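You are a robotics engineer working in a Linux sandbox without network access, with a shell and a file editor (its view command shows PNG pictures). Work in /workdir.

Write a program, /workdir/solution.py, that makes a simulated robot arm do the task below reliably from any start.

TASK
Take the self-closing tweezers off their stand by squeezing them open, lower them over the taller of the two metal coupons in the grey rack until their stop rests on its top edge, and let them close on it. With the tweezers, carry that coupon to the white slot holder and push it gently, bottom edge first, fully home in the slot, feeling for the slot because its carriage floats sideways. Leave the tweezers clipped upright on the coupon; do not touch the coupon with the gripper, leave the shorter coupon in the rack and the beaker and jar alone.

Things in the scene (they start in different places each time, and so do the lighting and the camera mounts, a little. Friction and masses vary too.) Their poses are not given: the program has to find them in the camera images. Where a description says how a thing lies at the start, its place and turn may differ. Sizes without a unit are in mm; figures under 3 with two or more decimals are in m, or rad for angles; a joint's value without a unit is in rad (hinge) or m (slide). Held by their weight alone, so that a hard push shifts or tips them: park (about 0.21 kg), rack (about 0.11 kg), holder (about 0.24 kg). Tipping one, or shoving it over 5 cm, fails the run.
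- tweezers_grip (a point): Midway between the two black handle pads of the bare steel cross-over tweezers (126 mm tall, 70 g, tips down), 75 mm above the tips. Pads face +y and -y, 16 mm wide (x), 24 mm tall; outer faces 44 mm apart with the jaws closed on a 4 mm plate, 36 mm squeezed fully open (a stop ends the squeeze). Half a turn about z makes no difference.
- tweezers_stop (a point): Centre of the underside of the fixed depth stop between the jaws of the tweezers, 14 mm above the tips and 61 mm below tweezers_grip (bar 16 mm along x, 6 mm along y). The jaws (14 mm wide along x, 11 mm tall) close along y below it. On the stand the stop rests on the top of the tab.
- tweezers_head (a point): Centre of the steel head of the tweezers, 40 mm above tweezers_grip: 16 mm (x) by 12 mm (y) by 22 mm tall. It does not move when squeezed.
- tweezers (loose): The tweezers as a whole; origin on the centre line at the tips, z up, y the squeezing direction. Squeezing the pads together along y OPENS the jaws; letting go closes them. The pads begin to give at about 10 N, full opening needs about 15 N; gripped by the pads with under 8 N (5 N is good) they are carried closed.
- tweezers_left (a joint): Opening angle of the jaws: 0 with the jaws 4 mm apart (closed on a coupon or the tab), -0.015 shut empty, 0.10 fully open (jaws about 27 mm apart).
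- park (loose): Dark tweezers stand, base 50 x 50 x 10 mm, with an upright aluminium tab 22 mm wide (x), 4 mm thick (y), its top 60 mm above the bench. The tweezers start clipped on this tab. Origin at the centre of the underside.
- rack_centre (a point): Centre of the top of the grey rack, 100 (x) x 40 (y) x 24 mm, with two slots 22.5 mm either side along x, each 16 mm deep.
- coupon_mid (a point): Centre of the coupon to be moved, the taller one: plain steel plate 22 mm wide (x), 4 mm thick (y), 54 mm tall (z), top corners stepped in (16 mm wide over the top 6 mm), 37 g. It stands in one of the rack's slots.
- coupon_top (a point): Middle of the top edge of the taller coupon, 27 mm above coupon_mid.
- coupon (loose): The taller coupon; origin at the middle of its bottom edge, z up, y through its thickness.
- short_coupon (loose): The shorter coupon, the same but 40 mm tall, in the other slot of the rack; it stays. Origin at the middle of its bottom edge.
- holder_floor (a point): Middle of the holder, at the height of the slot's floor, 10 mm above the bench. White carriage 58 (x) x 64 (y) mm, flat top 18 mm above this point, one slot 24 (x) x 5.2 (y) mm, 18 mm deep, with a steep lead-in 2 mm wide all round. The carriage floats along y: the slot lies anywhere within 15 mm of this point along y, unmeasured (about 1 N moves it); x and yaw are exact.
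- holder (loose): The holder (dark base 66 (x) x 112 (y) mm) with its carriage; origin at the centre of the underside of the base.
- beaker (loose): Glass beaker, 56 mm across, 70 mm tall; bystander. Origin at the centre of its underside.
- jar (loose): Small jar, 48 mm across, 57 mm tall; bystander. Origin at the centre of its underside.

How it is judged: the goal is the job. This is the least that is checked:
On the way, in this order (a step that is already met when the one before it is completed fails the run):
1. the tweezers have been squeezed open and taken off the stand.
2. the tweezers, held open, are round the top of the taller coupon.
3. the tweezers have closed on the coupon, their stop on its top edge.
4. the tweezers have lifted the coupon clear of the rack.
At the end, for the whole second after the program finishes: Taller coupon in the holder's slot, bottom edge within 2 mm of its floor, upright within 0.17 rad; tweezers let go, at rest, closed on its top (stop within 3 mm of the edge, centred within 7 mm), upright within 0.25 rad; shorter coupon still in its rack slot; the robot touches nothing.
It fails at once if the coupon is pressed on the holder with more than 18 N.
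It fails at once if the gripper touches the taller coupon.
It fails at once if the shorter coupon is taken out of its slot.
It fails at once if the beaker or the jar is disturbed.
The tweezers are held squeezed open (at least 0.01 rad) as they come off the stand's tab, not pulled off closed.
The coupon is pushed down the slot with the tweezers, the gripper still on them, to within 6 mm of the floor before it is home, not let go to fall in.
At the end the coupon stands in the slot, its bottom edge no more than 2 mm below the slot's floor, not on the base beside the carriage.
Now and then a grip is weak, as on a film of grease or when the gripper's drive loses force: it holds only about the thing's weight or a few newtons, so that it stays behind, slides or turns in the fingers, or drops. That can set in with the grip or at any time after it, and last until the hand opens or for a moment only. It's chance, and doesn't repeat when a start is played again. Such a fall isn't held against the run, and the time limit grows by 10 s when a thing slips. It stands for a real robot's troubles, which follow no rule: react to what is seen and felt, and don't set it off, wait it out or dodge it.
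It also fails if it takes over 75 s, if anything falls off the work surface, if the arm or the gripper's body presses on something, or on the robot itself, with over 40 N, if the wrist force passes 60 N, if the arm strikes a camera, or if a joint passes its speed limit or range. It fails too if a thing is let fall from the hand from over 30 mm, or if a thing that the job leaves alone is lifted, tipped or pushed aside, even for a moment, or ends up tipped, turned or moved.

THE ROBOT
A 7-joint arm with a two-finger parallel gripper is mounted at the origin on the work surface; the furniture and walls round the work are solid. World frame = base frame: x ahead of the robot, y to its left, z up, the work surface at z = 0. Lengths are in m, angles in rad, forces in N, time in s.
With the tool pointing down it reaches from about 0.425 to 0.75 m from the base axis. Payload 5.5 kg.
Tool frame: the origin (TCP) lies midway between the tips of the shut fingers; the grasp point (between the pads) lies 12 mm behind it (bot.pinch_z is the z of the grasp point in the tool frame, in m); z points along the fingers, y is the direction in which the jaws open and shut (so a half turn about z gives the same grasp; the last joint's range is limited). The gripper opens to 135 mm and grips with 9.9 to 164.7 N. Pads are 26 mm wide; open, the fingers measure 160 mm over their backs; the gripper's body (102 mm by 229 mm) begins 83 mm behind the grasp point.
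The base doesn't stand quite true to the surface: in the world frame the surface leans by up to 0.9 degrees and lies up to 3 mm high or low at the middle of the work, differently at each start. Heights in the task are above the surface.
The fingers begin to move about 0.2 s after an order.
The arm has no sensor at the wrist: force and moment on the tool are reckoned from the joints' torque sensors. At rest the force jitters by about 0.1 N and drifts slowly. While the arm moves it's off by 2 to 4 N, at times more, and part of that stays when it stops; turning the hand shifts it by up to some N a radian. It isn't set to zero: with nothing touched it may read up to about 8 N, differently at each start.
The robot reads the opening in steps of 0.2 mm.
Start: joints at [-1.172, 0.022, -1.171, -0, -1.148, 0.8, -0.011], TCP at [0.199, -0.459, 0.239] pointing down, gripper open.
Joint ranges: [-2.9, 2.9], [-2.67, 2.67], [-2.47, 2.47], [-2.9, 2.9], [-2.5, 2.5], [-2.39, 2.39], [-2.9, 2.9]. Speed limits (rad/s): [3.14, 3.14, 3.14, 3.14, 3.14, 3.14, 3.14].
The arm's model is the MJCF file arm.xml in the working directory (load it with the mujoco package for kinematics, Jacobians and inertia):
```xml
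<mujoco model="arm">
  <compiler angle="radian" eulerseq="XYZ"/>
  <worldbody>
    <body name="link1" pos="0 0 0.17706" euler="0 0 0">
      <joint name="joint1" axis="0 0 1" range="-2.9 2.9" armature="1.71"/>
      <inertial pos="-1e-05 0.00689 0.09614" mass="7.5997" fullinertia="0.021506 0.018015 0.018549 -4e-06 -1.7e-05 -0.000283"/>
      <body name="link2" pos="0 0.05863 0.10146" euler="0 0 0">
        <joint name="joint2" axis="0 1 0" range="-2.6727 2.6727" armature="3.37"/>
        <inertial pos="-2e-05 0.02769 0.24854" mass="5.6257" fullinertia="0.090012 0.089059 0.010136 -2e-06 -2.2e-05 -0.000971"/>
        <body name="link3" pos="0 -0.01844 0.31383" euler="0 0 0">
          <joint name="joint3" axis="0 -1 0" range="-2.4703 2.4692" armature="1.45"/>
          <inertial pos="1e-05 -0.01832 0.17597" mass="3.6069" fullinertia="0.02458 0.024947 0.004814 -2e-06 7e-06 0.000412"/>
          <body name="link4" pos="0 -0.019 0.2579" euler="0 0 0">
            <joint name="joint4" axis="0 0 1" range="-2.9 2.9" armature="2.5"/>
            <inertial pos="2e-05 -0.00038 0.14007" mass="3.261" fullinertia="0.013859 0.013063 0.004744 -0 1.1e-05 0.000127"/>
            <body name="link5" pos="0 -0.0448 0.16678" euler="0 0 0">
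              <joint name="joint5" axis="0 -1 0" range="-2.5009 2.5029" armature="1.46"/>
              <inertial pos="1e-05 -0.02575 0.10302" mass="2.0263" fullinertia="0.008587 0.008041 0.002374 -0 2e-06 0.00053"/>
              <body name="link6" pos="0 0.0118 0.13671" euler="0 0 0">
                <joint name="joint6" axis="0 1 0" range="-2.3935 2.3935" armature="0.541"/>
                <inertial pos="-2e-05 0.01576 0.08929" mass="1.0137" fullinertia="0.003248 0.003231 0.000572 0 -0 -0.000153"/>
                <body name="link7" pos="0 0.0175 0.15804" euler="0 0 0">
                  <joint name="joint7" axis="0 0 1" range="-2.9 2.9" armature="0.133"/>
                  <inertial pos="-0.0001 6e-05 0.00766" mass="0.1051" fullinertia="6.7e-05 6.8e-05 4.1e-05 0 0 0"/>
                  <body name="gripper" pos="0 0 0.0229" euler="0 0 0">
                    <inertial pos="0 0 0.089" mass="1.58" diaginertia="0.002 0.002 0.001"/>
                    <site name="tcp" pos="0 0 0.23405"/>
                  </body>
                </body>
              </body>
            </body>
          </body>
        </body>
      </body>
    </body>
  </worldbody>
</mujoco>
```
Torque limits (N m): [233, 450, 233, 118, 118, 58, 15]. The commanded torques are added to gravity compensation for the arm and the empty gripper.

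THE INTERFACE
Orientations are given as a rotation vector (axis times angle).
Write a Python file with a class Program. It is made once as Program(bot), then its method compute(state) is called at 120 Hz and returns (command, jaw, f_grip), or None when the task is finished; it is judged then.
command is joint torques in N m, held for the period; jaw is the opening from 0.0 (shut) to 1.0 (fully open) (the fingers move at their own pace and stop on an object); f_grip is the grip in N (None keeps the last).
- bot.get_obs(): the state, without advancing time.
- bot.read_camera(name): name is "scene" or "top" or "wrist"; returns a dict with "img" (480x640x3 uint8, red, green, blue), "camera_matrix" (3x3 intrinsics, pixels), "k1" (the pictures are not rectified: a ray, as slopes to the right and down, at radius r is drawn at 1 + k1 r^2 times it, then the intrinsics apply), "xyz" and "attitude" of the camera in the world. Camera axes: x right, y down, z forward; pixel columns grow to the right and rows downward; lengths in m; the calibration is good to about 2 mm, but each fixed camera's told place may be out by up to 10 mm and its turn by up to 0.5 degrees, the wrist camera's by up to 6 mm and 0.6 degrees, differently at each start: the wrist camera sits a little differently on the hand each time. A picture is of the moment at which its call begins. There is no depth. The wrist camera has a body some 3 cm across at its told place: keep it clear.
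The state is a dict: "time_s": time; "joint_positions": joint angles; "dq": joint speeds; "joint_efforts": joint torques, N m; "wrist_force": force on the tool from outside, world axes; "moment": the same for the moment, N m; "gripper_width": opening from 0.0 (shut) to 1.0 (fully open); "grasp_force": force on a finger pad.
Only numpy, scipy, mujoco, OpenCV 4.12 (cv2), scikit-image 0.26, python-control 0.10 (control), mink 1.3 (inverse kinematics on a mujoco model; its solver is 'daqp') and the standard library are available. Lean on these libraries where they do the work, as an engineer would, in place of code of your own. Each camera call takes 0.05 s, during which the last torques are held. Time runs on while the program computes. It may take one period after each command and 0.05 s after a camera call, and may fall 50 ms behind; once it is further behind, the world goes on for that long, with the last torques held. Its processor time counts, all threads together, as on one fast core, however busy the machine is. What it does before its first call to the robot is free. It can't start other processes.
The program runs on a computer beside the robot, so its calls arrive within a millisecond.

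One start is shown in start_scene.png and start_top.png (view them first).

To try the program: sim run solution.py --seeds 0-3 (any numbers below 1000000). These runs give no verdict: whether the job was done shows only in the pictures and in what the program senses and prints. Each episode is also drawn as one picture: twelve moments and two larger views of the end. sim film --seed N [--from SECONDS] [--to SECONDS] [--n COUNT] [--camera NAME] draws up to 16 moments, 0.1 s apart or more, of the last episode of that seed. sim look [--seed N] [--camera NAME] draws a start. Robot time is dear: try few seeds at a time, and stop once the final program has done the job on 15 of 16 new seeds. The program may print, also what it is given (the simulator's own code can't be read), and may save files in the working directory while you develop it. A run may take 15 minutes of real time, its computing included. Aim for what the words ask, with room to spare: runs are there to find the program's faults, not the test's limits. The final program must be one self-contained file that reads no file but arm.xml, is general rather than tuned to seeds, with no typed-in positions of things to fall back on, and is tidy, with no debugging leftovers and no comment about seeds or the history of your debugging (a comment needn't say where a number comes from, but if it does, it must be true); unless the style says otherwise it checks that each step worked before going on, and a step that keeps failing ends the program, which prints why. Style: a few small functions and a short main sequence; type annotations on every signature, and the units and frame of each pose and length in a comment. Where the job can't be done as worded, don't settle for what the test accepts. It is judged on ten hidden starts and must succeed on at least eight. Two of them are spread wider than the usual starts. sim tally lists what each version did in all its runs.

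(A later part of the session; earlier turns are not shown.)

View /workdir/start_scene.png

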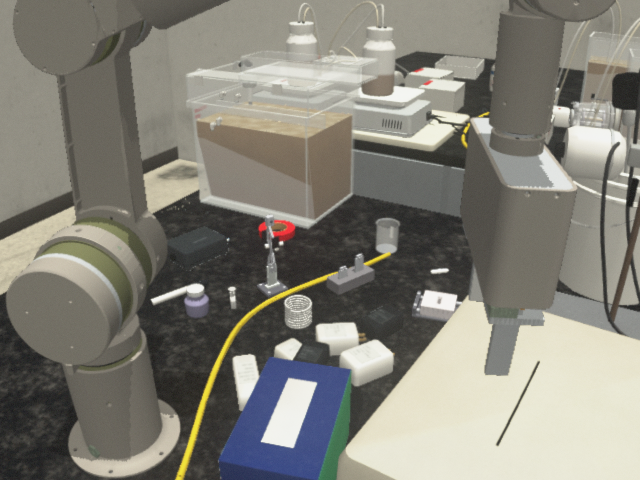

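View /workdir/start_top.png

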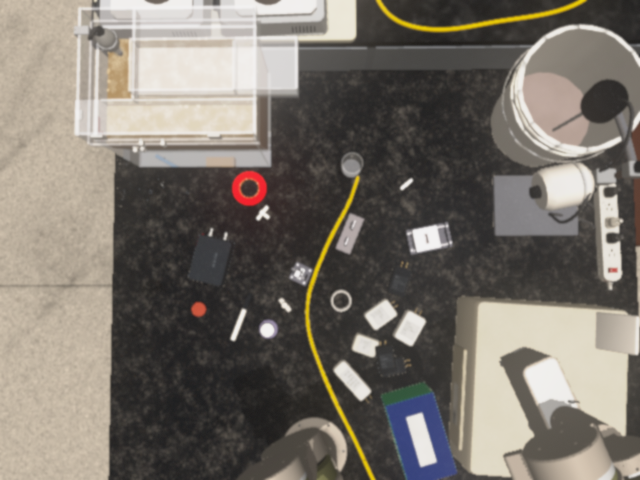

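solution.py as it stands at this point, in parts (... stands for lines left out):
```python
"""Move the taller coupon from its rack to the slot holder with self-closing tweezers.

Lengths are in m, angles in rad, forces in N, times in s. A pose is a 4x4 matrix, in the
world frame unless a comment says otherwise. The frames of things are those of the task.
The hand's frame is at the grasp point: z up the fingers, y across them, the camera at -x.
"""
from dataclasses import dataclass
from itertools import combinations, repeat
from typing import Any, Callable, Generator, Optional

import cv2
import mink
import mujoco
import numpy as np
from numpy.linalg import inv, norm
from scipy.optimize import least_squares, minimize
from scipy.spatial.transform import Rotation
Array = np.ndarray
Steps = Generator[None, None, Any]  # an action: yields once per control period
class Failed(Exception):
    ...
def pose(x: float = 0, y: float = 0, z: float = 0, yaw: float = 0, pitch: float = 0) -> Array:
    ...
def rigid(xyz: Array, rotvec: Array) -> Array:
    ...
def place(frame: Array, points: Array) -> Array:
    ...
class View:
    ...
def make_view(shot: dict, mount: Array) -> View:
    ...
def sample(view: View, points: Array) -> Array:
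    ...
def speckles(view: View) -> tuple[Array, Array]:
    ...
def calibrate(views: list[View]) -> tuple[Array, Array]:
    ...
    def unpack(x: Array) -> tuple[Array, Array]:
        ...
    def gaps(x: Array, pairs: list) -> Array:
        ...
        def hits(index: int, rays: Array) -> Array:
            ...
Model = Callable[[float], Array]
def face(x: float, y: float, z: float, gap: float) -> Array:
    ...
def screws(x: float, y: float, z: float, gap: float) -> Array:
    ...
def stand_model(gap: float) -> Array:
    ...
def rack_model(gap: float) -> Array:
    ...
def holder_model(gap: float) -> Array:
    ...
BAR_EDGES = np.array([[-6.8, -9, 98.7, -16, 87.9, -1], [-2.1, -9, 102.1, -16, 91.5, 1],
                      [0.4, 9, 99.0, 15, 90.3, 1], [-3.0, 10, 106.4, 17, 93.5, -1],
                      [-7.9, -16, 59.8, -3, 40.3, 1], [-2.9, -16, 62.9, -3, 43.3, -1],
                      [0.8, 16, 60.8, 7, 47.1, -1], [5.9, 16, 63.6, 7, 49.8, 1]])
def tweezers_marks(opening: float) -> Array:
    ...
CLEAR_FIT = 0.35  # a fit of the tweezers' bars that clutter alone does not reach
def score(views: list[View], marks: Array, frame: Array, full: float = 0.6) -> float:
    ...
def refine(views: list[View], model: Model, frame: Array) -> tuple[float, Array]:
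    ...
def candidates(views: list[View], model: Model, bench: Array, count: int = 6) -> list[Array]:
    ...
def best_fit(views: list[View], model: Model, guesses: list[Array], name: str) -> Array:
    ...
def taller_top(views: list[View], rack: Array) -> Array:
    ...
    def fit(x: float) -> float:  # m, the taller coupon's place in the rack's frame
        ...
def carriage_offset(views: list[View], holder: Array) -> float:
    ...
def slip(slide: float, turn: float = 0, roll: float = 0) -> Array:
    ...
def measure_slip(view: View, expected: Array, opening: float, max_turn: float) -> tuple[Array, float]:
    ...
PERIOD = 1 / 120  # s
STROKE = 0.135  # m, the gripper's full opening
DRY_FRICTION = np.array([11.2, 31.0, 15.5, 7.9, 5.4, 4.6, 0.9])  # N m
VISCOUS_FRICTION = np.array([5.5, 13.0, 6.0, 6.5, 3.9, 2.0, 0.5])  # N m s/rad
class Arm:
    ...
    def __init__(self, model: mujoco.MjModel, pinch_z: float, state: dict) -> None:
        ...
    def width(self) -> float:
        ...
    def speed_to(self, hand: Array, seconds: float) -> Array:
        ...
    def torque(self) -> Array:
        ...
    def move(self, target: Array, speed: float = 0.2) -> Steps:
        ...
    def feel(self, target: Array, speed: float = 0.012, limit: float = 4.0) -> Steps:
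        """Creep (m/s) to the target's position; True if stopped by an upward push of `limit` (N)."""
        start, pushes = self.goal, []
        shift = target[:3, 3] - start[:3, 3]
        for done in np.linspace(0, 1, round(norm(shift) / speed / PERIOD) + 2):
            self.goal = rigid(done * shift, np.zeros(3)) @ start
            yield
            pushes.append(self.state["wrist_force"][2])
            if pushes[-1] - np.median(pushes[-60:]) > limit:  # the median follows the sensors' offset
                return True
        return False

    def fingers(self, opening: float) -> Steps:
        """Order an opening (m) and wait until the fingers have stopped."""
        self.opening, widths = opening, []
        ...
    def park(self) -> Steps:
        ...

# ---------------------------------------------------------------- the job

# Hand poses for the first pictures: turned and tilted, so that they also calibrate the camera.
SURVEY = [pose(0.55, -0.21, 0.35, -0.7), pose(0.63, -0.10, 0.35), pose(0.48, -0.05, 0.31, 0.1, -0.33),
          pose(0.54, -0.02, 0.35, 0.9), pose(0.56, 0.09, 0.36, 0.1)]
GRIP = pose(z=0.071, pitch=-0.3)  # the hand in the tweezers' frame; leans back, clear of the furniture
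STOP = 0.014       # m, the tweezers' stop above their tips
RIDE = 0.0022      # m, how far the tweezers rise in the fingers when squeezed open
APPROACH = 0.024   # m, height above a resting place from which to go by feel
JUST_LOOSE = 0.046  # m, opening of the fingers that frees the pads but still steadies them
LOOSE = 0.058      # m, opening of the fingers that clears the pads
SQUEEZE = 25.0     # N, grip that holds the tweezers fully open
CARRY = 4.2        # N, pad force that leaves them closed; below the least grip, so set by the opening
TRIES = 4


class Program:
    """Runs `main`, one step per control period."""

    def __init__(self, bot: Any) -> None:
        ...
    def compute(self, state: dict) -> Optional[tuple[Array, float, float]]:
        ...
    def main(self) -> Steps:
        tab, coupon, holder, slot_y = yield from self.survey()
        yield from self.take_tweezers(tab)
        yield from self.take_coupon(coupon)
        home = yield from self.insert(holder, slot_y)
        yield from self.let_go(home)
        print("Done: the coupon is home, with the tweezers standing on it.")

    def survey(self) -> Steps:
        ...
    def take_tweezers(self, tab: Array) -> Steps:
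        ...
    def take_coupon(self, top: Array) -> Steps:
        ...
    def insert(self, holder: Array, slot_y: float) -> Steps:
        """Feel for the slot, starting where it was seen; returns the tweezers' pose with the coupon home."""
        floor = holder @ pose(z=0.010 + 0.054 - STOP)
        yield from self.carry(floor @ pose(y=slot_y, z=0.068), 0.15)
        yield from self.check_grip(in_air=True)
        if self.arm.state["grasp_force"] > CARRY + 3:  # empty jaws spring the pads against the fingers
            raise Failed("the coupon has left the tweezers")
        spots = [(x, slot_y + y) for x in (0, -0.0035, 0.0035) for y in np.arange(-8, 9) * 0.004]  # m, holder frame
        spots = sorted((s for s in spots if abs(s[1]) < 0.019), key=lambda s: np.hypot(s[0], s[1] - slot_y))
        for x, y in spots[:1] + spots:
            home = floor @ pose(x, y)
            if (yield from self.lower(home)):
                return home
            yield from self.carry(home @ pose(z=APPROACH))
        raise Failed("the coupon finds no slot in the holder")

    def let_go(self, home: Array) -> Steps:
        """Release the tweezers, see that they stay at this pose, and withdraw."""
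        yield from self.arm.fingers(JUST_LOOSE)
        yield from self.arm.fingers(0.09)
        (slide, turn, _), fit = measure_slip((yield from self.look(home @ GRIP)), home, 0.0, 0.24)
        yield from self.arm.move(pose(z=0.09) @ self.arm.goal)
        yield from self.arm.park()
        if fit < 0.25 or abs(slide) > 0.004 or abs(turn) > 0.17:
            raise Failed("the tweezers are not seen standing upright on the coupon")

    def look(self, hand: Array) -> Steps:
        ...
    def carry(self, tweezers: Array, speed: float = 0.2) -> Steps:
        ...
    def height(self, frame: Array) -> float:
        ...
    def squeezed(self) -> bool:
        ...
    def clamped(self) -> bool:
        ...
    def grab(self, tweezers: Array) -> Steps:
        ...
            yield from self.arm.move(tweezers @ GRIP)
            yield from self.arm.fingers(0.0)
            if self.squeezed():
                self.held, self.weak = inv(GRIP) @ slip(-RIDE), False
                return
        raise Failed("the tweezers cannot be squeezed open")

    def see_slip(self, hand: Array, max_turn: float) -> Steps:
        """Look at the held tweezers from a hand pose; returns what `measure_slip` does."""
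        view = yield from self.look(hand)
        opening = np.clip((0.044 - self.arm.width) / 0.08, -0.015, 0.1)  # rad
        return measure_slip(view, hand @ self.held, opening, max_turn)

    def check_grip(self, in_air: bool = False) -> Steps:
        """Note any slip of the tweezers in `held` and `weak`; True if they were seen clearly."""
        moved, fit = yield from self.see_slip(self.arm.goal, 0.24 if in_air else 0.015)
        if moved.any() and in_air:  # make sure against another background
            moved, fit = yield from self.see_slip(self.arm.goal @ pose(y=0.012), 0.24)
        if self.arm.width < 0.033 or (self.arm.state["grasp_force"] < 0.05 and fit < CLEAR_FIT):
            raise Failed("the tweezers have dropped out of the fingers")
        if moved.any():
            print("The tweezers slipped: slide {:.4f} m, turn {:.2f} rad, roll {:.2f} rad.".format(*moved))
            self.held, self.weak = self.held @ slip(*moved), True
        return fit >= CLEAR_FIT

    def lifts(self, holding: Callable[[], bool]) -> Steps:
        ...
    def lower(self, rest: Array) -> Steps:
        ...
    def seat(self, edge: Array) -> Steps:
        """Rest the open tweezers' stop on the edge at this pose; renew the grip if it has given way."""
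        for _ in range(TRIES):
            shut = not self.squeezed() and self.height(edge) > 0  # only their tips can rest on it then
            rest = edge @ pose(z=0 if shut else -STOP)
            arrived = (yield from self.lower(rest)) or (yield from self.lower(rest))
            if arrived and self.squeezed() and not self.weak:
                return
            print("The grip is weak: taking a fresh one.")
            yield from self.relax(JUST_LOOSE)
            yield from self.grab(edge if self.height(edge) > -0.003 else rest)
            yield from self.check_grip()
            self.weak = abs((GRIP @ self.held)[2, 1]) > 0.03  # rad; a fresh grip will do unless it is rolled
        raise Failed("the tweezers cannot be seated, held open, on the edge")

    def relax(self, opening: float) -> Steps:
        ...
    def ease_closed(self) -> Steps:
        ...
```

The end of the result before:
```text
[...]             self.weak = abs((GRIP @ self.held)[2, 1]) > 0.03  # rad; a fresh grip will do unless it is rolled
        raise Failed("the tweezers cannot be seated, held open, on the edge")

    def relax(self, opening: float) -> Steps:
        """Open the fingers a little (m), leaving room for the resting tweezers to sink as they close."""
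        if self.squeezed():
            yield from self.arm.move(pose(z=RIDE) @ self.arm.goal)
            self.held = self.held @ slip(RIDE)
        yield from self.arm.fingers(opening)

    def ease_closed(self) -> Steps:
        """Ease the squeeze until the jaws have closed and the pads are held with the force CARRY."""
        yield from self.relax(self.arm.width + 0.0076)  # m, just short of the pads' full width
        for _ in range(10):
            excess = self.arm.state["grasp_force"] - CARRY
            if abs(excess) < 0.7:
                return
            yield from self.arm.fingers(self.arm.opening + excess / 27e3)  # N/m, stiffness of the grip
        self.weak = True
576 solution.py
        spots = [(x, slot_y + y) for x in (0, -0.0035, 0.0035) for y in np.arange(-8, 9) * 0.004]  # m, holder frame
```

```bash
cd /workdir; python - <<'E'
s=open('solution.py').read()
a=s.index("    def grab(");b=s.index("    def see_slip")
s=s[:a]+'''    def grab(self, tweezers: Array, on_tips: bool = False) -> Steps:
        """Take a fresh grip on the tweezers standing at a pose, and squeeze them open."""
        for _ in range(TRIES):
            yield from self.arm.fingers(LOOSE)
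            yield from self.arm.move(tweezers @ GRIP)
            if on_tips:  # lift them clear first: tips that spread on an edge skew the tweezers
                yield from self.arm.fingers(0.044)
                yield from self.arm.move(tweezers @ pose(z=0.003) @ GRIP)
            yield from self.arm.fingers(0.0)
            if self.squeezed():
                self.held, self.weak = inv(GRIP) @ slip(-RIDE), False
                return
            yield from self.arm.move(tweezers @ GRIP)
        raise Failed("the tweezers cannot be squeezed open")

'''+s[b:]
s=s.replace('''            shut = not self.squeezed() and self.height(edge) > 0  # only their tips can rest on it then
            rest = edge @ pose(z=0 if shut else -STOP)
            arrived = (yield from self.lower(rest)) or (yield from self.lower(rest))
''','''            for _ in range(2):
                on_tips = not self.squeezed() and self.height(edge) > 0  # they have sprung shut above it
                rest = edge @ pose(z=0 if on_tips else -STOP)
                if arrived := (yield from self.lower(rest)):
                    break
''').replace("self.grab(edge if self.height(edge) > -0.003 else rest)","self.grab(rest, on_tips)")
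s=s.replace('''        """Creep (m/s) to the target's position; True if stopped by an upward push of `limit` (N)."""
        start, pushes = self.goal, []''','''        """Creep (m/s) to the target's position; True if stopped by an upward push of `limit` (N).

        Also stops, with False, if the fingers give way.
        """
        start, width, pushes = self.goal, self.width, []''')
s=s.replace('''                return True
        return False

    def fingers''','''                return True
            if abs(self.width - width) > 0.002:
                break
        return False

    def fingers''')
s=s.replace('''        spots = [(x, slot_y + y) for x in (0, -0.0035, 0.0035) for y in np.arange(-8, 9) * 0.004]  # m, holder frame
        spots = sorted((s for s in spots if abs(s[1]) < 0.019), key=lambda s: np.hypot(s[0], s[1] - slot_y))
        for x, y in spots[:1] + spots:
''','''        ys = [y for y in slot_y + 0.004 * np.arange(-8, 9) if abs(y) < 0.019]  # m, holder's frame
        spots = sorted(product((0, -0.0035, 0.0035), ys), key=lambda s: np.hypot(s[0], s[1] - slot_y))
        for x, y in spots[:1] + spots:  # the likeliest twice
''').replace("combinations, repeat","combinations, product, repeat")
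s=s.replace('''STOP = 0.014       #''','''STOP = 0.014        #''').replace("RIDE = 0.0022      #","RIDE = 0.0022       #").replace("APPROACH = 0.024   #","APPROACH = 0.024    #").replace("\nLOOSE = 0.058      #","\nLOOSE = 0.058       #").replace("SQUEEZE = 25.0     #","SQUEEZE = 25.0      #").replace("CARRY = 4.2        #","CARRY = 4.2         #")
open('solution.py','w').write(s)
E
cat > dev/faultD.py <<'E'

# drive gives way (about 1-2 N left) at the start of the descent on to the coupon
_Q=Program
class Program(_Q):
    done=False;act=None
    def inject(s,st,r):
        if s.act and s.arm.opening>0.05: s.act=None
        if not s.done and s.tag=='take_coupon/seat/lower/feel': s.done=True;s.act=0.04503;print('INJECT',st['time_s'])
        return (r[0],s.act/STROKE,r[2]) if s.act else r
E
sed -i 's/20<=s.n<26/20<=s.n<24/' dev/faultA.py; cat solution.py dev/logger.py dev/faultA.py > dev/fa.py; cat solution.py dev/logger.py dev/faultD.py > dev/fd.py; sim run dev/fa.py --seeds 26-27 | grep -v drawn;  sim run dev/fd.py --seeds 28-29 | grep -v drawn
```

```text
seed 26: ran (47.58 s, 2.24 s of it while the program computed)
  peaks (forces smoothed over 0.04 s; joint_speed as a share of its limit): {'wrist_N': 7.16, 'joint_speed': 0.54}
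  printed:
    t=14.1 INJECT nosqueeze
    t=15.9 INJECT lift
    The tweezers slipped: slide -0.0060 m, turn -0.01 rad, roll 0.00 rad.
    t=18.1 lower True 0.01 F 1.14
    The grip is weak: taking a fresh one.
    t=20.6 lower True 0.34 F 24.9
    t=21.6 INJECT transit
    The tweezers slipped: slide 0.0023 m, turn 0.02 rad, roll 0.00 rad.
    t=25.8 lower True 0.28 F 7.24
    The grip is weak: taking a fresh one.
    t=30.4 lower True -1.22 F 24.87
    t=32.0 INJECT behind
    The tweezers slipped: slide -0.0030 m, turn -0.01 rad, roll -0.02 rad.
    t=32.8 lower True 1.61 F 6.39
    The grip is weak: taking a fresh one.
    t=35.4 lower True -0.45 F 24.72
    t=43.7 lower True -0.62 F 4.56
    Done: the coupon is home, with the tweezers standing on it.
    saved r29 slipfits [0.53 0.37 0.51 0.47 0.63 0.6  0.3  0.5  0.49 0.35 0.48 0.39 0.51]
seed 27: ran (52.51 s, 2.22 s of it while the program computed)
  peaks (forces smoothed over 0.04 s; joint_speed as a share of its limit): {'wrist_N': 4.65, 'joint_speed': 0.54}
  printed:
    t=14.0 INJECT nosqueeze
    t=15.8 INJECT lift
    The tweezers slipped: slide 0.0023 m, turn 0.00 rad, roll 0.00 rad.
    t=17.2 lower True -0.04 F 1.21
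    The grip is weak: taking a fresh one.
    t=19.6 lower True 0.05 F 24.92
    t=20.6 INJECT transit
    The tweezers slipped: slide 0.0030 m, turn -0.01 rad, roll 0.00 rad.
    t=24.9 lower True -0.62 F 7.29
    The grip is weak: taking a fresh one.
    t=29.5 lower True -0.72 F 24.92
    t=31.5 INJECT behind
    t=32.2 lower True -0.66 F 5.73
    The grip is weak: taking a fresh one.
    t=34.6 lower True -0.35 F 24.87
    t=41.8 lower False 17.12 F 4.52
    t=42.8 lower False 17.42 F 4.52
    t=43.9 lower False 17.12 F 4.38
    t=45.0 lower False 17.52 F 4.54
    t=46.1 lower False 17.52 F 4.54
    t=48.6 lower True -0.52 F 4.55
    Stopped: the tweezers are not seen standing upright on the coupon.
    saved r30 slipfits [0.87 0.73 0.72 0.52 0.58 0.29 0.46 0.43 0.49 0.82 0.79 0.78 0.76 0.79 0.77 0.18]
2 run
seed 28: ran (30.1 s, 2.03 s of it while the program computed)
  peaks (forces smoothed over 0.04 s; joint_speed as a share of its limit): {'wrist_N': 3.01, 'joint_speed': 0.54}
  printed:
    t=19.6 lower True 0.18 F 24.91
    t=26.2 lower True -0.02 F 4.38
    Done: the coupon is home, with the tweezers standing on it.
    saved r31 slipfits [0.65 0.7  0.75 0.59 0.79]
seed 29: ran (31.17 s, 2.04 s of it while the program computed)
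  peaks (forces smoothed over 0.04 s; joint_speed as a share of its limit): {'wrist_N': 4.12, 'joint_speed': 0.58}
  printed:
    t=20.1 lower True 0.08 F 24.92
    t=27.3 lower True -0.12 F 4.36
    Done: the coupon is home, with the tweezers standing on it.
    saved r32 slipfits [0.45 0.54 0.52 0.6  0.55]
2 run
```

```bash
cd /workdir; sed -i "s#s.tag=='take_coupon/seat/lower/feel'#s.tag.startswith('take_coupon') and s.tag.endswith('feel')#" dev/faultD.py; cat solution.py dev/logger.py dev/faultD.py > dev/fd.py; sim run dev/fd.py --seeds 28-29 | grep -v drawn; python - <<'E'
import pickle,cv2,numpy as np
P=pickle.load(open(f'data/r30.pkl','rb'))['pics']
cv2.imwrite('m2.png',np.hstack([cv2.putText(cv2.resize(P[i]['img'][90:390,290:430,::-1],None,fx=1.7,fy=1.7,interpolation=cv2.INTER_CUBIC),f"{P[i]['t']:.1f}",(5,500),0,.7,(0,255,0),2) for i in (11,12,13,14,15,16,17,-1)]))
E
ls -t pics/film_*_27.png | head -1 | xargs -I{} cp {} m.png
```

View /workdir/m2.png

View /workdir/m.png

```text
seed 28: ran (34.27 s, 1.93 s of it while the program computed)
  peaks (forces smoothed over 0.04 s; joint_speed as a share of its limit): {'wrist_N': 3.79, 'joint_speed': 0.54}
  printed:
    INJECT 17.55
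    The tweezers slipped: slide 0.0030 m, turn 0.00 rad, roll 0.00 rad.
    t=17.9 lower False 18.31 F 7.76
    t=18.8 lower True -0.44 F 7.31
    The grip is weak: taking a fresh one.
    t=23.3 lower True -0.72 F 24.93
    t=30.4 lower True -1.02 F 4.13
    Done: the coupon is home, with the tweezers standing on it.
    saved r33 slipfits [0.65 0.7  0.79 0.65 0.77 0.58 0.7 ]
seed 29: ran (34.47 s, 1.88 s of it while the program computed)
  peaks (forces smoothed over 0.04 s; joint_speed as a share of its limit): {'wrist_N': 4.03, 'joint_speed': 0.58}
  printed:
    INJECT 17.9167
    t=18.3 lower False 21.31 F 7.76
    t=19.2 lower True 2.55 F 7.41
    The grip is weak: taking a fresh one.
    t=23.8 lower True -0.22 F 24.93
    t=30.6 lower True -0.82 F 3.95
    Done: the coupon is home, with the tweezers standing on it.
    saved r34 slipfits [0.44 0.54 0.47 0.44 0.47 0.51 0.58 0.5 ]
2 run
```

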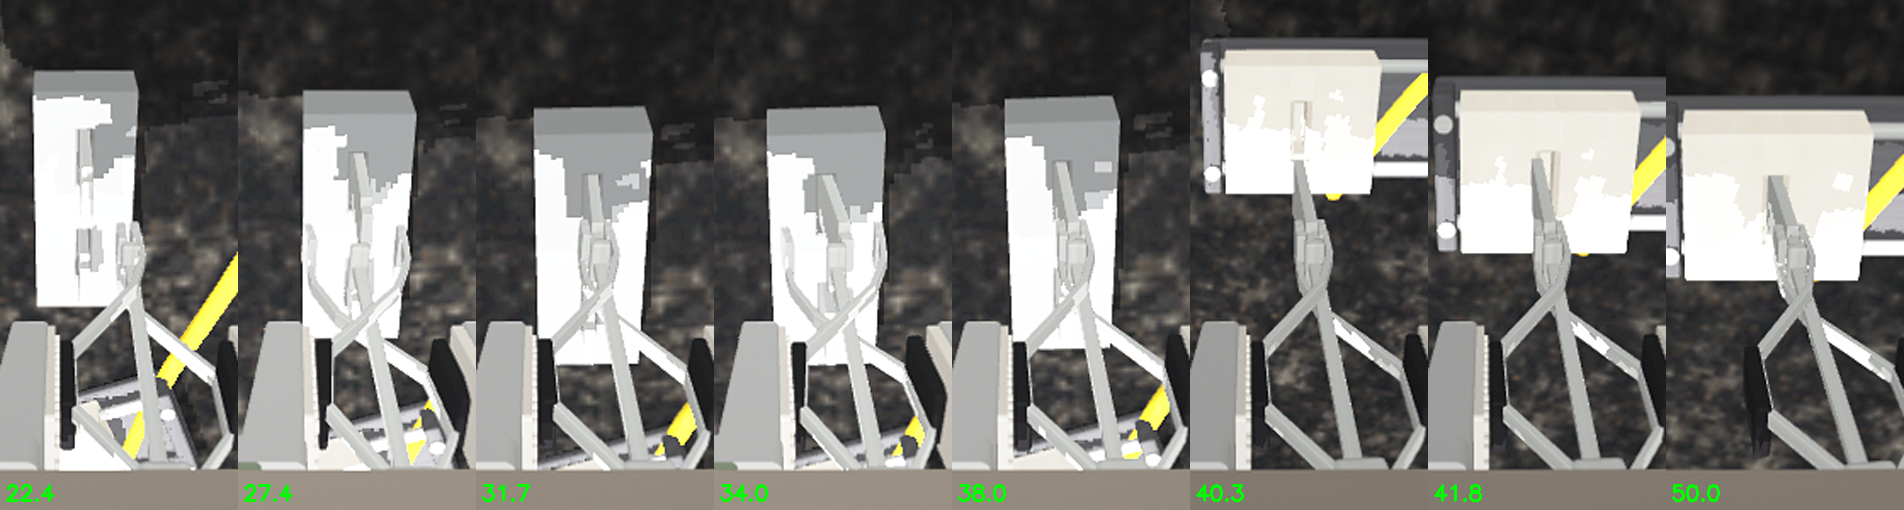

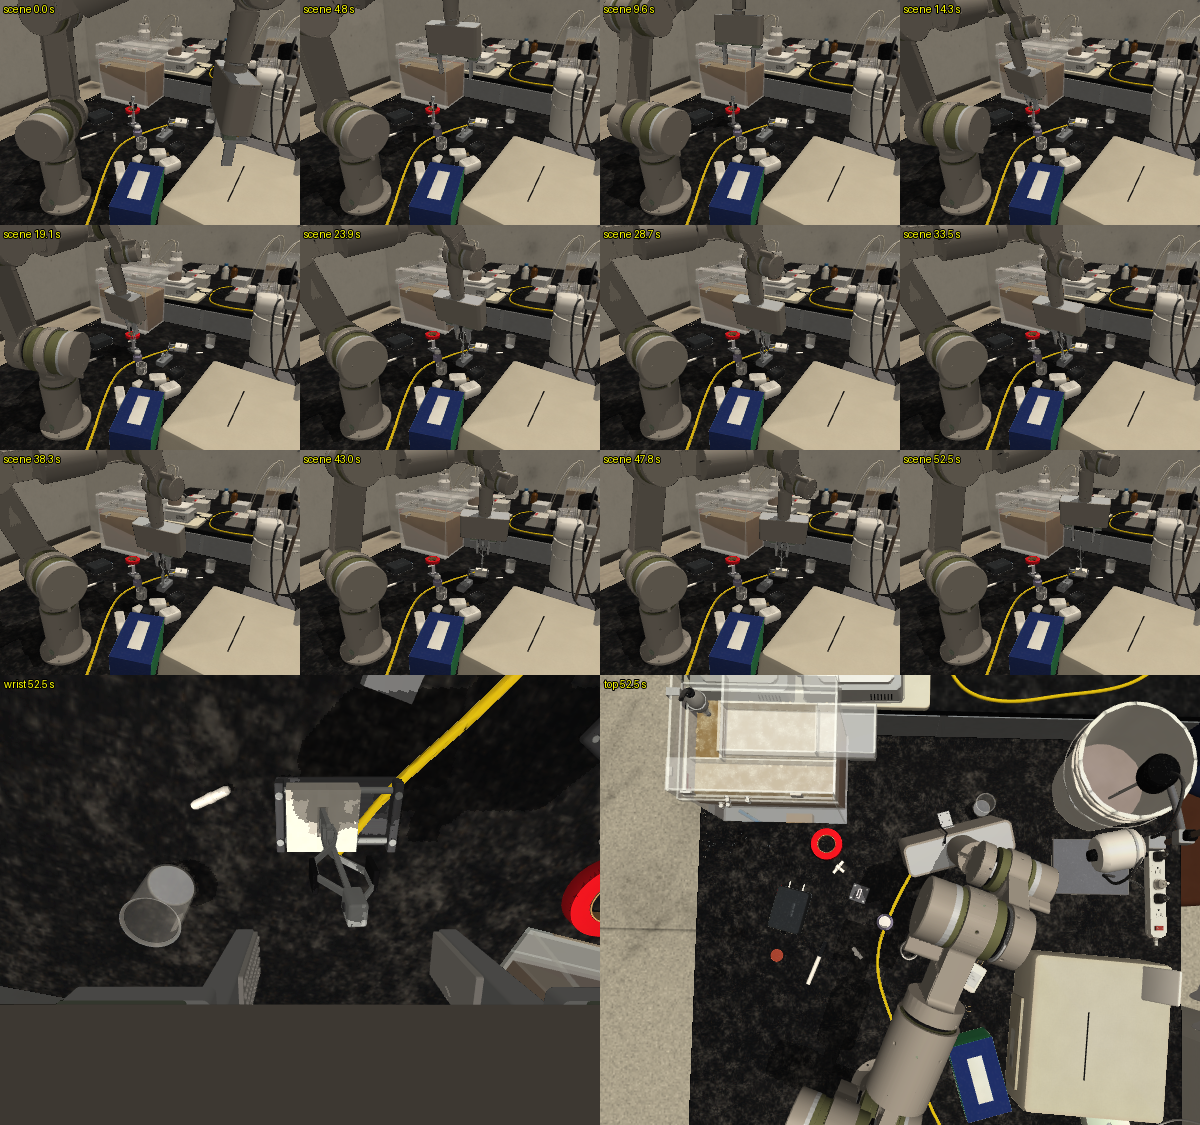

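```bash
cd /workdir; python - <<'E'
s=open('solution.py').read()
a=s.index("    def let_go");b=s.index("    def look")
s=s[:a]+'''    def let_go(self) -> Steps:
        """Free the tweezers, see that they stay where they were, and withdraw."""
        yield from self.arm.fingers(JUST_LOOSE)
        view = yield from self.look(self.arm.goal)
        (slide, turn, _), fit = measure_slip(view, self.arm.goal @ self.held, 0.0, MAX_TURN)
        yield from self.arm.fingers(0.09)
        yield from self.arm.move(pose(z=0.09) @ self.arm.goal)
        yield from self.arm.park()
        if fit < 0.25 or abs(slide) > 0.004 or abs(turn) > 0.17:
            raise Failed("the tweezers are not seen standing upright on the coupon")

'''+s[b:]
s=s.replace("        home = yield from self.insert(holder, slot_y)\n        yield from self.let_go(home)","        yield from self.insert(holder, slot_y)\n        yield from self.let_go()")
s=s.replace("                return home\n","                return\n").replace('''"""Feel for the slot, starting where it was seen; returns the tweezers' pose with the coupon home."""''','''"""Feel for the slot, starting where it was seen (m, along the holder's y), and push the coupon home."""''')
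s=s.replace("0.054 - STOP)\n","0.054 - STOP)  # the tweezers with the coupon on the slot's floor\n")
s=s.replace("0.24 if in_air else 0.015)","MAX_TURN if in_air else 0.015)").replace("pose(y=0.012), 0.24)","pose(y=0.012), MAX_TURN)")
s=s.replace("TRIES = 4","MAX_TURN = 0.24     # rad, largest turn in the fingers that is looked for\nTRIES = 4")
open('solution.py','w').write(s)
E
sim run solution.py --seeds 200-207 | tee val1.txt | grep -v drawn
```

```text
seed 200: ran (30.46 s, 2.17 s of it while the program computed)
  peaks (forces smoothed over 0.04 s; joint_speed as a share of its limit): {'wrist_N': 5.28, 'joint_speed': 0.54}
  printed:
    Done: the coupon is home, with the tweezers standing on it.
seed 201: ran (31.77 s, 2.12 s of it while the program computed)
  peaks (forces smoothed over 0.04 s; joint_speed as a share of its limit): {'wrist_N': 3.21, 'joint_speed': 0.54}
  printed:
    Done: the coupon is home, with the tweezers standing on it.
seed 202: ran (28.5 s, 1.89 s of it while the program computed)
  peaks (forces smoothed over 0.04 s; joint_speed as a share of its limit): {'wrist_N': 3.28, 'joint_speed': 0.54}
  printed:
    Done: the coupon is home, with the tweezers standing on it.
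seed 203: ran (30.81 s, 1.93 s of it while the program computed)
  peaks (forces smoothed over 0.04 s; joint_speed as a share of its limit): {'wrist_N': 2.75, 'joint_speed': 0.54}
  printed:
    Done: the coupon is home, with the tweezers standing on it.
seed 204: ran (29.57 s, 1.84 s of it while the program computed)
  peaks (forces smoothed over 0.04 s; joint_speed as a share of its limit): {'wrist_N': 4.47, 'joint_speed': 0.54}
  printed:
    Done: the coupon is home, with the tweezers standing on it.
seed 205: ran (30.65 s, 2.22 s of it while the program computed)
  peaks (forces smoothed over 0.04 s; joint_speed as a share of its limit): {'wrist_N': 3.87, 'joint_speed': 0.54}
  printed:
    Done: the coupon is home, with the tweezers standing on it.
seed 206: ran (29.97 s, 2.07 s of it while the program computed)
  peaks (forces smoothed over 0.04 s; joint_speed as a share of its limit): {'wrist_N': 4.35, 'joint_speed': 0.54}
  printed:
    Done: the coupon is home, with the tweezers standing on it.
seed 207: ran (28.43 s, 1.92 s of it while the program computed)
  peaks (forces smoothed over 0.04 s; joint_speed as a share of its limit): {'wrist_N': 12.07, 'joint_speed': 0.54}
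  printed:
    Done: the coupon is home, with the tweezers standing on it.
8 run
```

```bash
cd /workdir; sim run solution.py --seeds 208-215 | tee val2.txt | grep -v drawn; python - <<'E'
import cv2,numpy as np
fs=[l.split()[-1] for f in('val1.txt','val2.txt') for l in open(f) if 'drawn' in l]
I=[cv2.convertScaleAbs(cv2.resize(cv2.imread(f)[675:1030,:600],(480,284)),alpha=1.5) for f in fs]
cv2.imwrite('m.png',np.vstack([np.hstack(I[i:i+4]) for i in range(0,16,4)]))
I=[cv2.resize(cv2.imread(f)[780:1000,820:1100],(476,374)) for f in fs]
cv2.imwrite('m2.png',np.vstack([np.hstack(I[i:i+4]) for i in range(0,16,4)]))
E
```

View /workdir/m.png

```text
seed 208: ran (30.46 s, 1.98 s of it while the program computed)
  peaks (forces smoothed over 0.04 s; joint_speed as a share of its limit): {'wrist_N': 3.94, 'joint_speed': 0.54}
  printed:
    Done: the coupon is home, with the tweezers standing on it.
seed 209: ran (32.74 s, 2.01 s of it while the program computed)
  peaks (forces smoothed over 0.04 s; joint_speed as a share of its limit): {'wrist_N': 6.05, 'joint_speed': 0.55}
  printed:
    Done: the coupon is home, with the tweezers standing on it.
seed 210: ran (32.67 s, 1.95 s of it while the program computed)
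  peaks (forces smoothed over 0.04 s; joint_speed as a share of its limit): {'wrist_N': 4.26, 'joint_speed': 0.54}
  printed:
    Done: the coupon is home, with the tweezers standing on it.
seed 211: ran (30.91 s, 2.02 s of it while the program computed)
  peaks (forces smoothed over 0.04 s; joint_speed as a share of its limit): {'wrist_N': 2.73, 'joint_speed': 0.59}
  printed:
    Done: the coupon is home, with the tweezers standing on it.
seed 212: ran (29.62 s, 2.09 s of it while the program computed)
  peaks (forces smoothed over 0.04 s; joint_speed as a share of its limit): {'wrist_N': 3.17, 'joint_speed': 0.54}
  printed:
    Done: the coupon is home, with the tweezers standing on it.
seed 213: ran (29.35 s, 2.14 s of it while the program computed)
  peaks (forces smoothed over 0.04 s; joint_speed as a share of its limit): {'wrist_N': 4.76, 'joint_speed': 0.58}
  printed:
    Done: the coupon is home, with the tweezers standing on it.
seed 214: ran (30.33 s, 2.23 s of it while the program computed)
  peaks (forces smoothed over 0.04 s; joint_speed as a share of its limit): {'wrist_N': 2.99, 'joint_speed': 0.54}
  printed:
    Done: the coupon is home, with the tweezers standing on it.
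seed 215: ran (29.68 s, 1.9 s of it while the program computed)
  peaks (forces smoothed over 0.04 s; joint_speed as a share of its limit): {'wrist_N': 4.2, 'joint_speed': 0.54}
  printed:
    Done: the coupon is home, with the tweezers standing on it.
8 run
```

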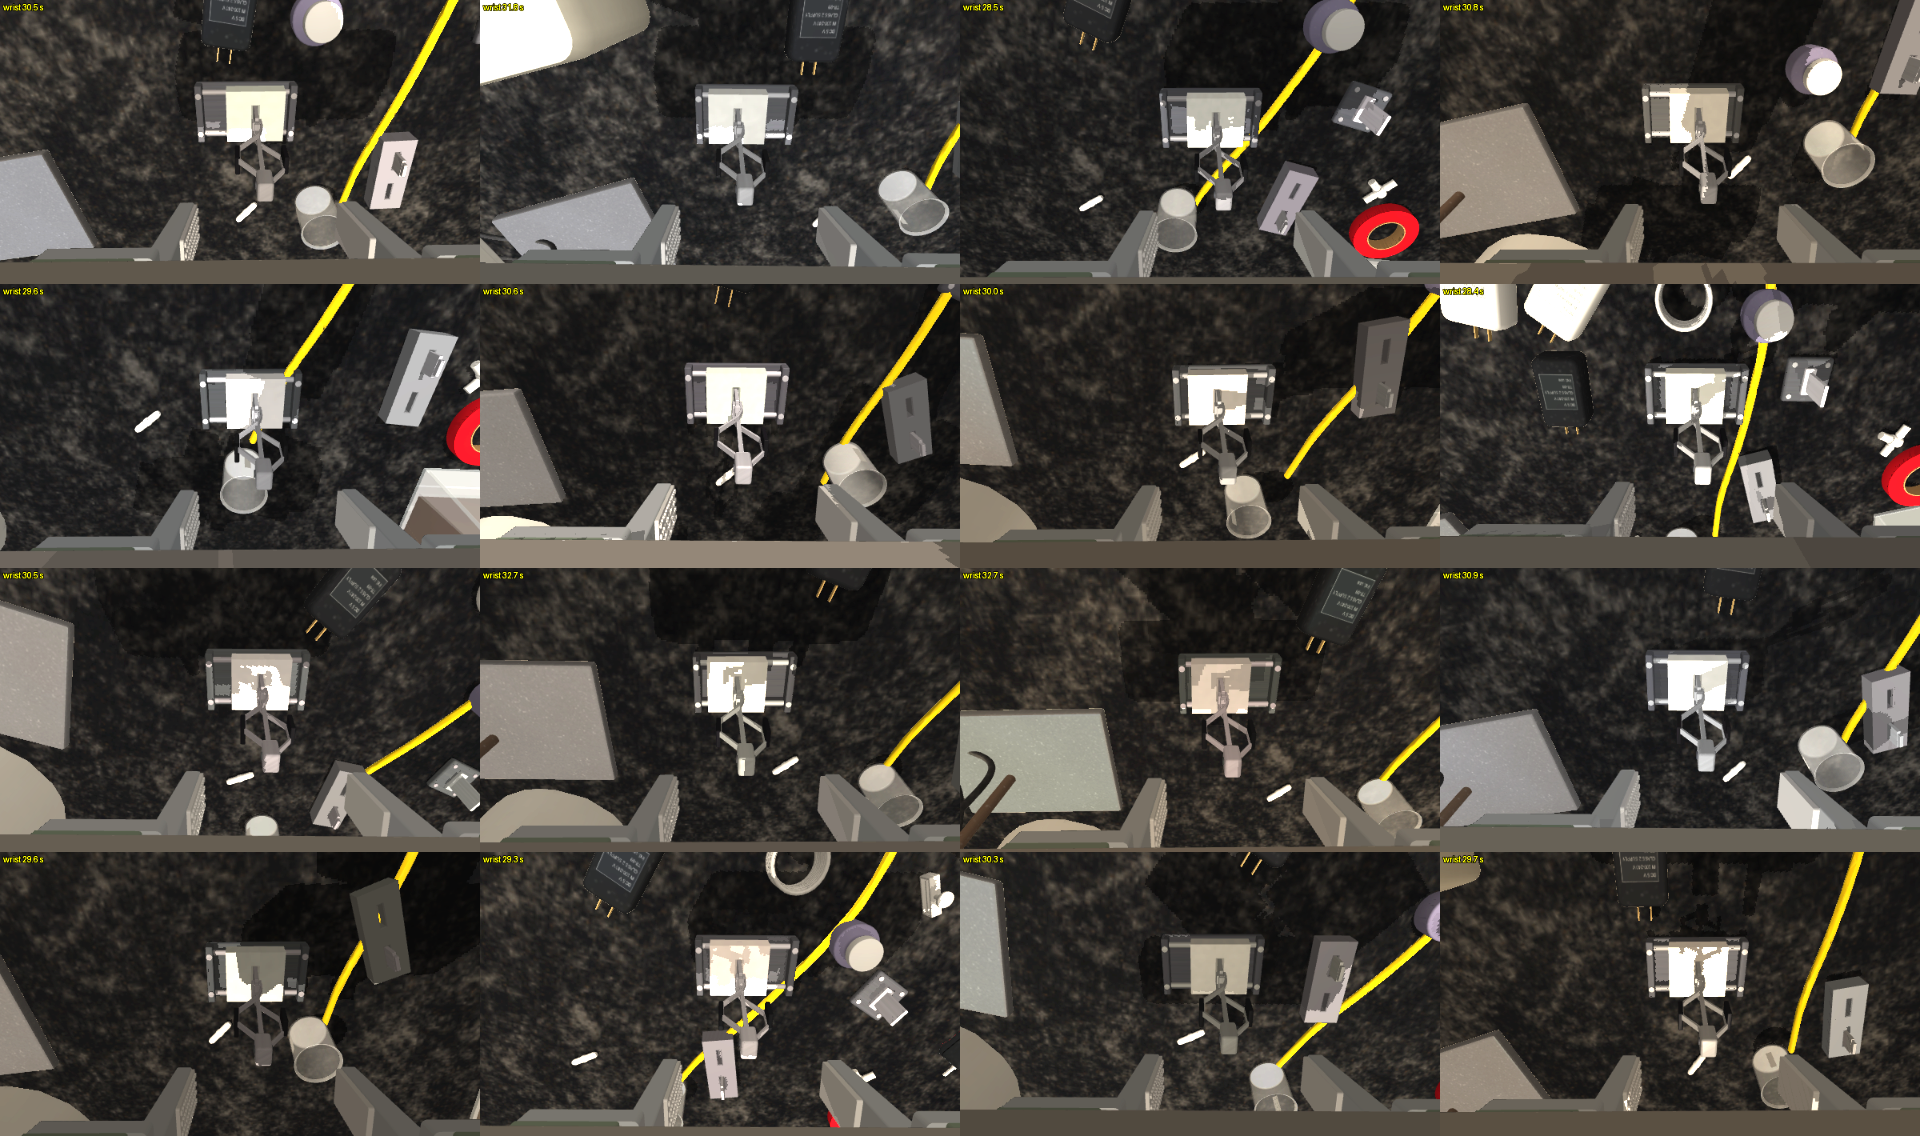

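```bash
cd /workdir; cp $(grep 'seed 207 drawn' val1.txt | awk '{print $NF}') m.png; cat solution.py dev/logger.py > dev/v3.py; sim run dev/v3.py --seeds 207 | grep -v drawn; python - <<'E'
import pickle,numpy as np,glob,os,ast
f=max(glob.glob('data/r*.pkl'),key=os.path.getmtime);L=pickle.load(open(f,'rb'))['log'];np.set_printoptions(precision=1,suppress=True)
import itertools
for tag,g in itertools.groupby(L,key=lambda l:l['tag']):
    g=list(g);F=np.array([l['wrist_force'] for l in g])
    if g[0]['time_s']>11:print(f"{g[0]['time_s']:.1f}",tag,F.min(0),F.max(0))
t=ast.parse(open('solution.py').read())
print('unannotated',[n.name for n in ast.walk(t) if isinstance(n,ast.FunctionDef) and (n.returns is None or any(a.annotation is None and a.arg!='self' for a in n.args.args))])
E
grep -n -i "seed\|debug\|pickle\|open(" solution.py; sim tally | tail -8
```

View /workdir/m.png

```text
seed 207: ran (28.57 s, 2.05 s of it while the program computed)
  peaks (forces smoothed over 0.04 s; joint_speed as a share of its limit): {'wrist_N': 11.69, 'joint_speed': 0.54}
  printed:
    t=18.4 lower True -0.22 F 24.9
    t=24.8 lower True -0.52 F 4.29
    Done: the coupon is home, with the tweezers standing on it.
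    saved r35 slipfits [0.53 0.41 0.45 0.62 0.64]
1 run
11.4 survey/look/park [-2.1  0.5  0. ] [-1.4  1.3  0.8]
11.6 take_tweezers/grab/fingers [-2.1  0.8  0.3] [-1.7  1.2  0.7]
12.6 take_tweezers/grab/move [-2.7 -2.1 -3.4] [1.3 2.1 3.5]
13.4 take_tweezers/grab/fingers [-1.9 -0.1 -1.4] [-0.7  1.1  0.6]
13.9 take_tweezers/lifts [-2.7 -0.4 -3.2] [-0.2  2.3 -0.3]
14.3 take_tweezers/lifts/check_grip/see_slip/look/park [-1.7  0.4 -1.8] [-0.7  1.  -1.3]
14.4 take_tweezers/carry/move [-3.1 -2.3 -5. ] [0.1 1.5 1.4]
14.9 take_coupon/carry/move [-5.6 -2.  -3.6] [1.  3.9 0.9]
15.7 take_coupon/check_grip/see_slip/look/park [-2.8 -0.4 -1. ] [-1.6  0.2 -0.3]
15.8 take_coupon/seat/lower/lower/carry/move [-3.3 -1.5 -2.6] [0.5 0.9 1.5]
16.4 take_coupon/seat/lower/lower/feel [-4.2 -1.4 -2.4] [0.5 2.2 4.2]
18.4 take_coupon/ease_closed/relax/move [-2.4  0.5 -3.2] [0.4 1.9 4.7]
18.5 take_coupon/ease_closed/relax/fingers [-3.3  0.3 -4.4] [-0.5  1.9 12.8]
19.0 take_coupon/ease_closed/fingers [-3.6  1.1  1.2] [-1.7  2.   5.2]
19.5 take_coupon/lifts [-3.4 -0.9 -3.7] [-0.   1.3  2.2]
19.9 take_coupon/lifts/check_grip/see_slip/look/park [-2.3  0.  -4. ] [-1.8  0.4 -3.2]
20.0 take_coupon/carry/move [-3.5 -2.6 -5.4] [ 0.6  3.  -1.1]
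20.9 insert/carry/move [-4.2 -1.9 -3.7] [2.9 2.5 0.6]
21.9 insert/check_grip/see_slip/look/park [-1.4 -1.1 -2.5] [-0.3 -0.2 -2. ]
22.0 insert/lower/lower/carry/move [-2.4 -1.7 -4.6] [1.2 2.3 2.5]
22.8 insert/lower/lower/feel [-2.9 -2.2 -2.4] [1.1 2.1 2.7]
24.8 let_go/fingers [-1.3  0.2 -0.5] [0.7 1.5 4.6]
25.3 let_go/look/park [-0.5  1.4  0.1] [0.  1.7 0.6]
25.4 let_go/fingers [-0.3  1.2  0.2] [0.2 1.6 0.6]
26.4 let_go/move [-3.1 -2.1 -3.9] [1.2 2.3 1.9]
27.1 let_go/park [-3.  -1.2 -1.8] [-2.2 -0.8 -0.6]
unannotated []
version 14, dev/fa.py: 2 runs, on seeds 25-26; peak wrist force 5 N, highest fall 0 mm, largest shift of a thing to be left alone 0 mm
version 15, dev/fa.py: 2 runs, on seeds 25-26; peak wrist force 7 N, highest fall 6 mm, largest shift of a thing to be left alone 0 mm
version 16, dev/fa.py: 3 runs, on seeds 25-27; peak wrist force 6 N, highest fall 40 mm, largest shift of a thing to be left alone 0 mm
version 17, dev/fa.py: 2 runs, on seeds 26-27; peak wrist force 7 N, highest fall 1 mm, largest shift of a thing to be left alone 0 mm
version 18, dev/fd.py: 2 runs, on seeds 28-29; peak wrist force 4 N, highest fall 1 mm, largest shift of a thing to be left alone 0 mm
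version 19, dev/fd.py: 2 runs, on seeds 28-29; peak wrist force 4 N, highest fall 1 mm, largest shift of a thing to be left alone 0 mm
version 20, solution.py as it stands: 16 runs, on seeds 200-215; peak wrist force 12 N, highest fall 1 mm, largest shift of a thing to be left alone 0 mm
version 21, dev/v3.py: 1 runs, on seeds 207; peak wrist force 12 N, highest fall 1 mm, largest shift of a thing to be left alone 0 mm
```

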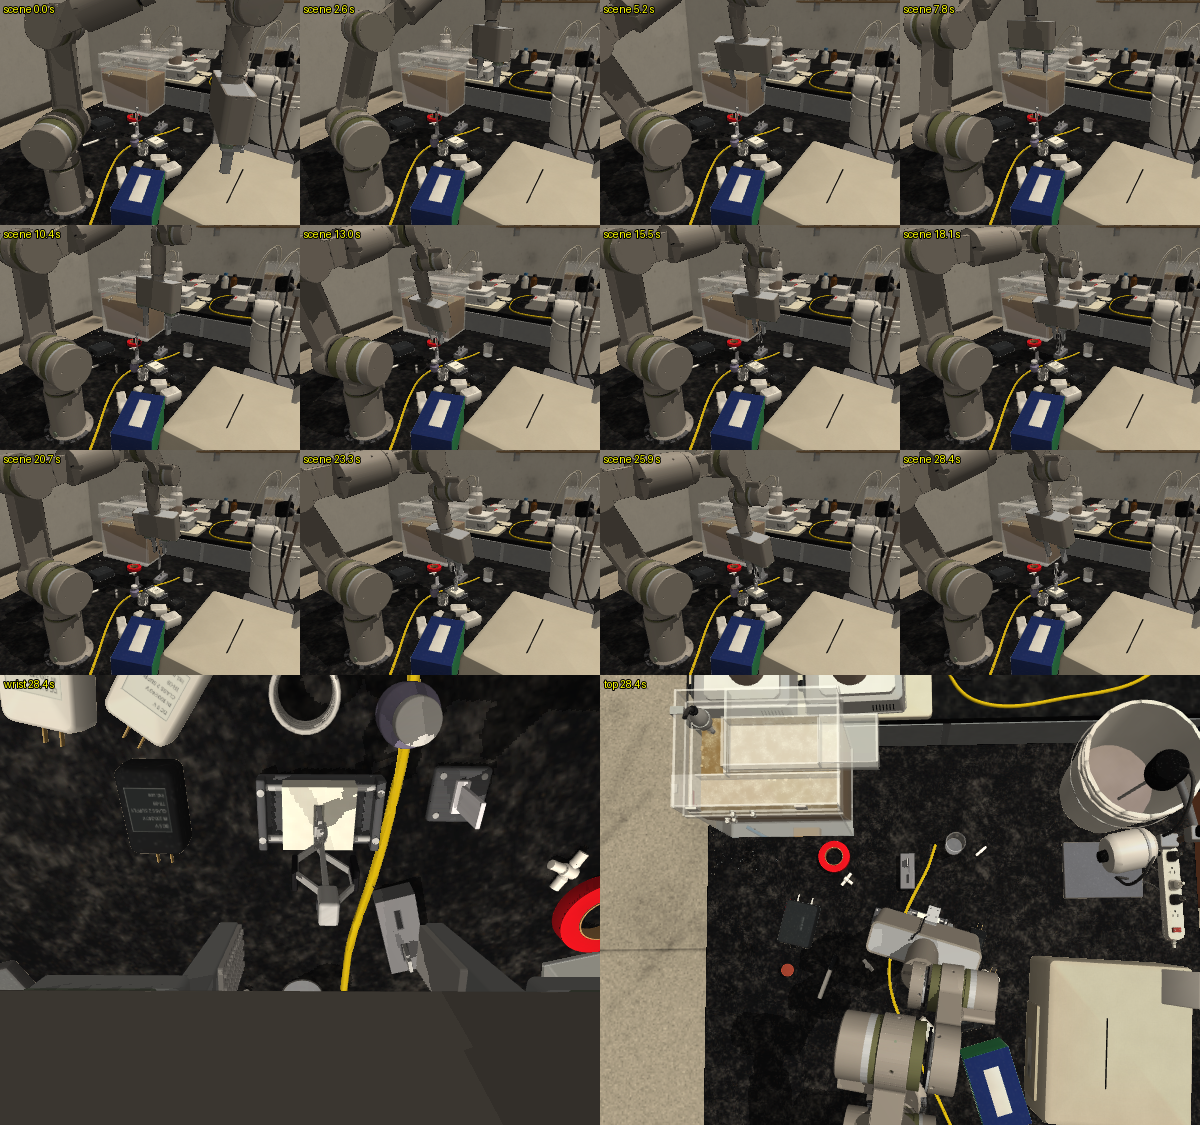

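```bash
cd /workdir; sim tally
```

```text
versions 1-9: 19 runs
version 10, dev/co.py: 2 runs, on seeds 22-23; peak wrist force 12 N, highest fall 0 mm, largest shift of a thing to be left alone 0 mm
version 11, dev/fa.py: 1 runs, on seeds 20; peak wrist force 6 N, highest fall 1 mm, largest shift of a thing to be left alone 0 mm
version 12, dev/fc.py: 1 runs, on seeds 24; peak wrist force 4 N, highest fall 1 mm, largest shift of a thing to be left alone 0 mm
version 13, dev/fa.py: 2 runs, on seeds 20,25; peak wrist force 11 N, highest fall 34 mm, largest shift of a thing to be left alone 0 mm
version 14, dev/fa.py: 2 runs, on seeds 25-26; peak wrist force 5 N, highest fall 0 mm, largest shift of a thing to be left alone 0 mm
version 15, dev/fa.py: 2 runs, on seeds 25-26; peak wrist force 7 N, highest fall 6 mm, largest shift of a thing to be left alone 0 mm
version 16, dev/fa.py: 3 runs, on seeds 25-27; peak wrist force 6 N, highest fall 40 mm, largest shift of a thing to be left alone 0 mm
version 17, dev/fa.py: 2 runs, on seeds 26-27; peak wrist force 7 N, highest fall 1 mm, largest shift of a thing to be left alone 0 mm
version 18, dev/fd.py: 2 runs, on seeds 28-29; peak wrist force 4 N, highest fall 1 mm, largest shift of a thing to be left alone 0 mm
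version 19, dev/fd.py: 2 runs, on seeds 28-29; peak wrist force 4 N, highest fall 1 mm, largest shift of a thing to be left alone 0 mm
version 20, solution.py as it stands: 16 runs, on seeds 200-215; peak wrist force 12 N, highest fall 1 mm, largest shift of a thing to be left alone 0 mm
version 21, dev/v3.py: 1 runs, on seeds 207; peak wrist force 12 N, highest fall 1 mm, largest shift of a thing to be left alone 0 mm
```

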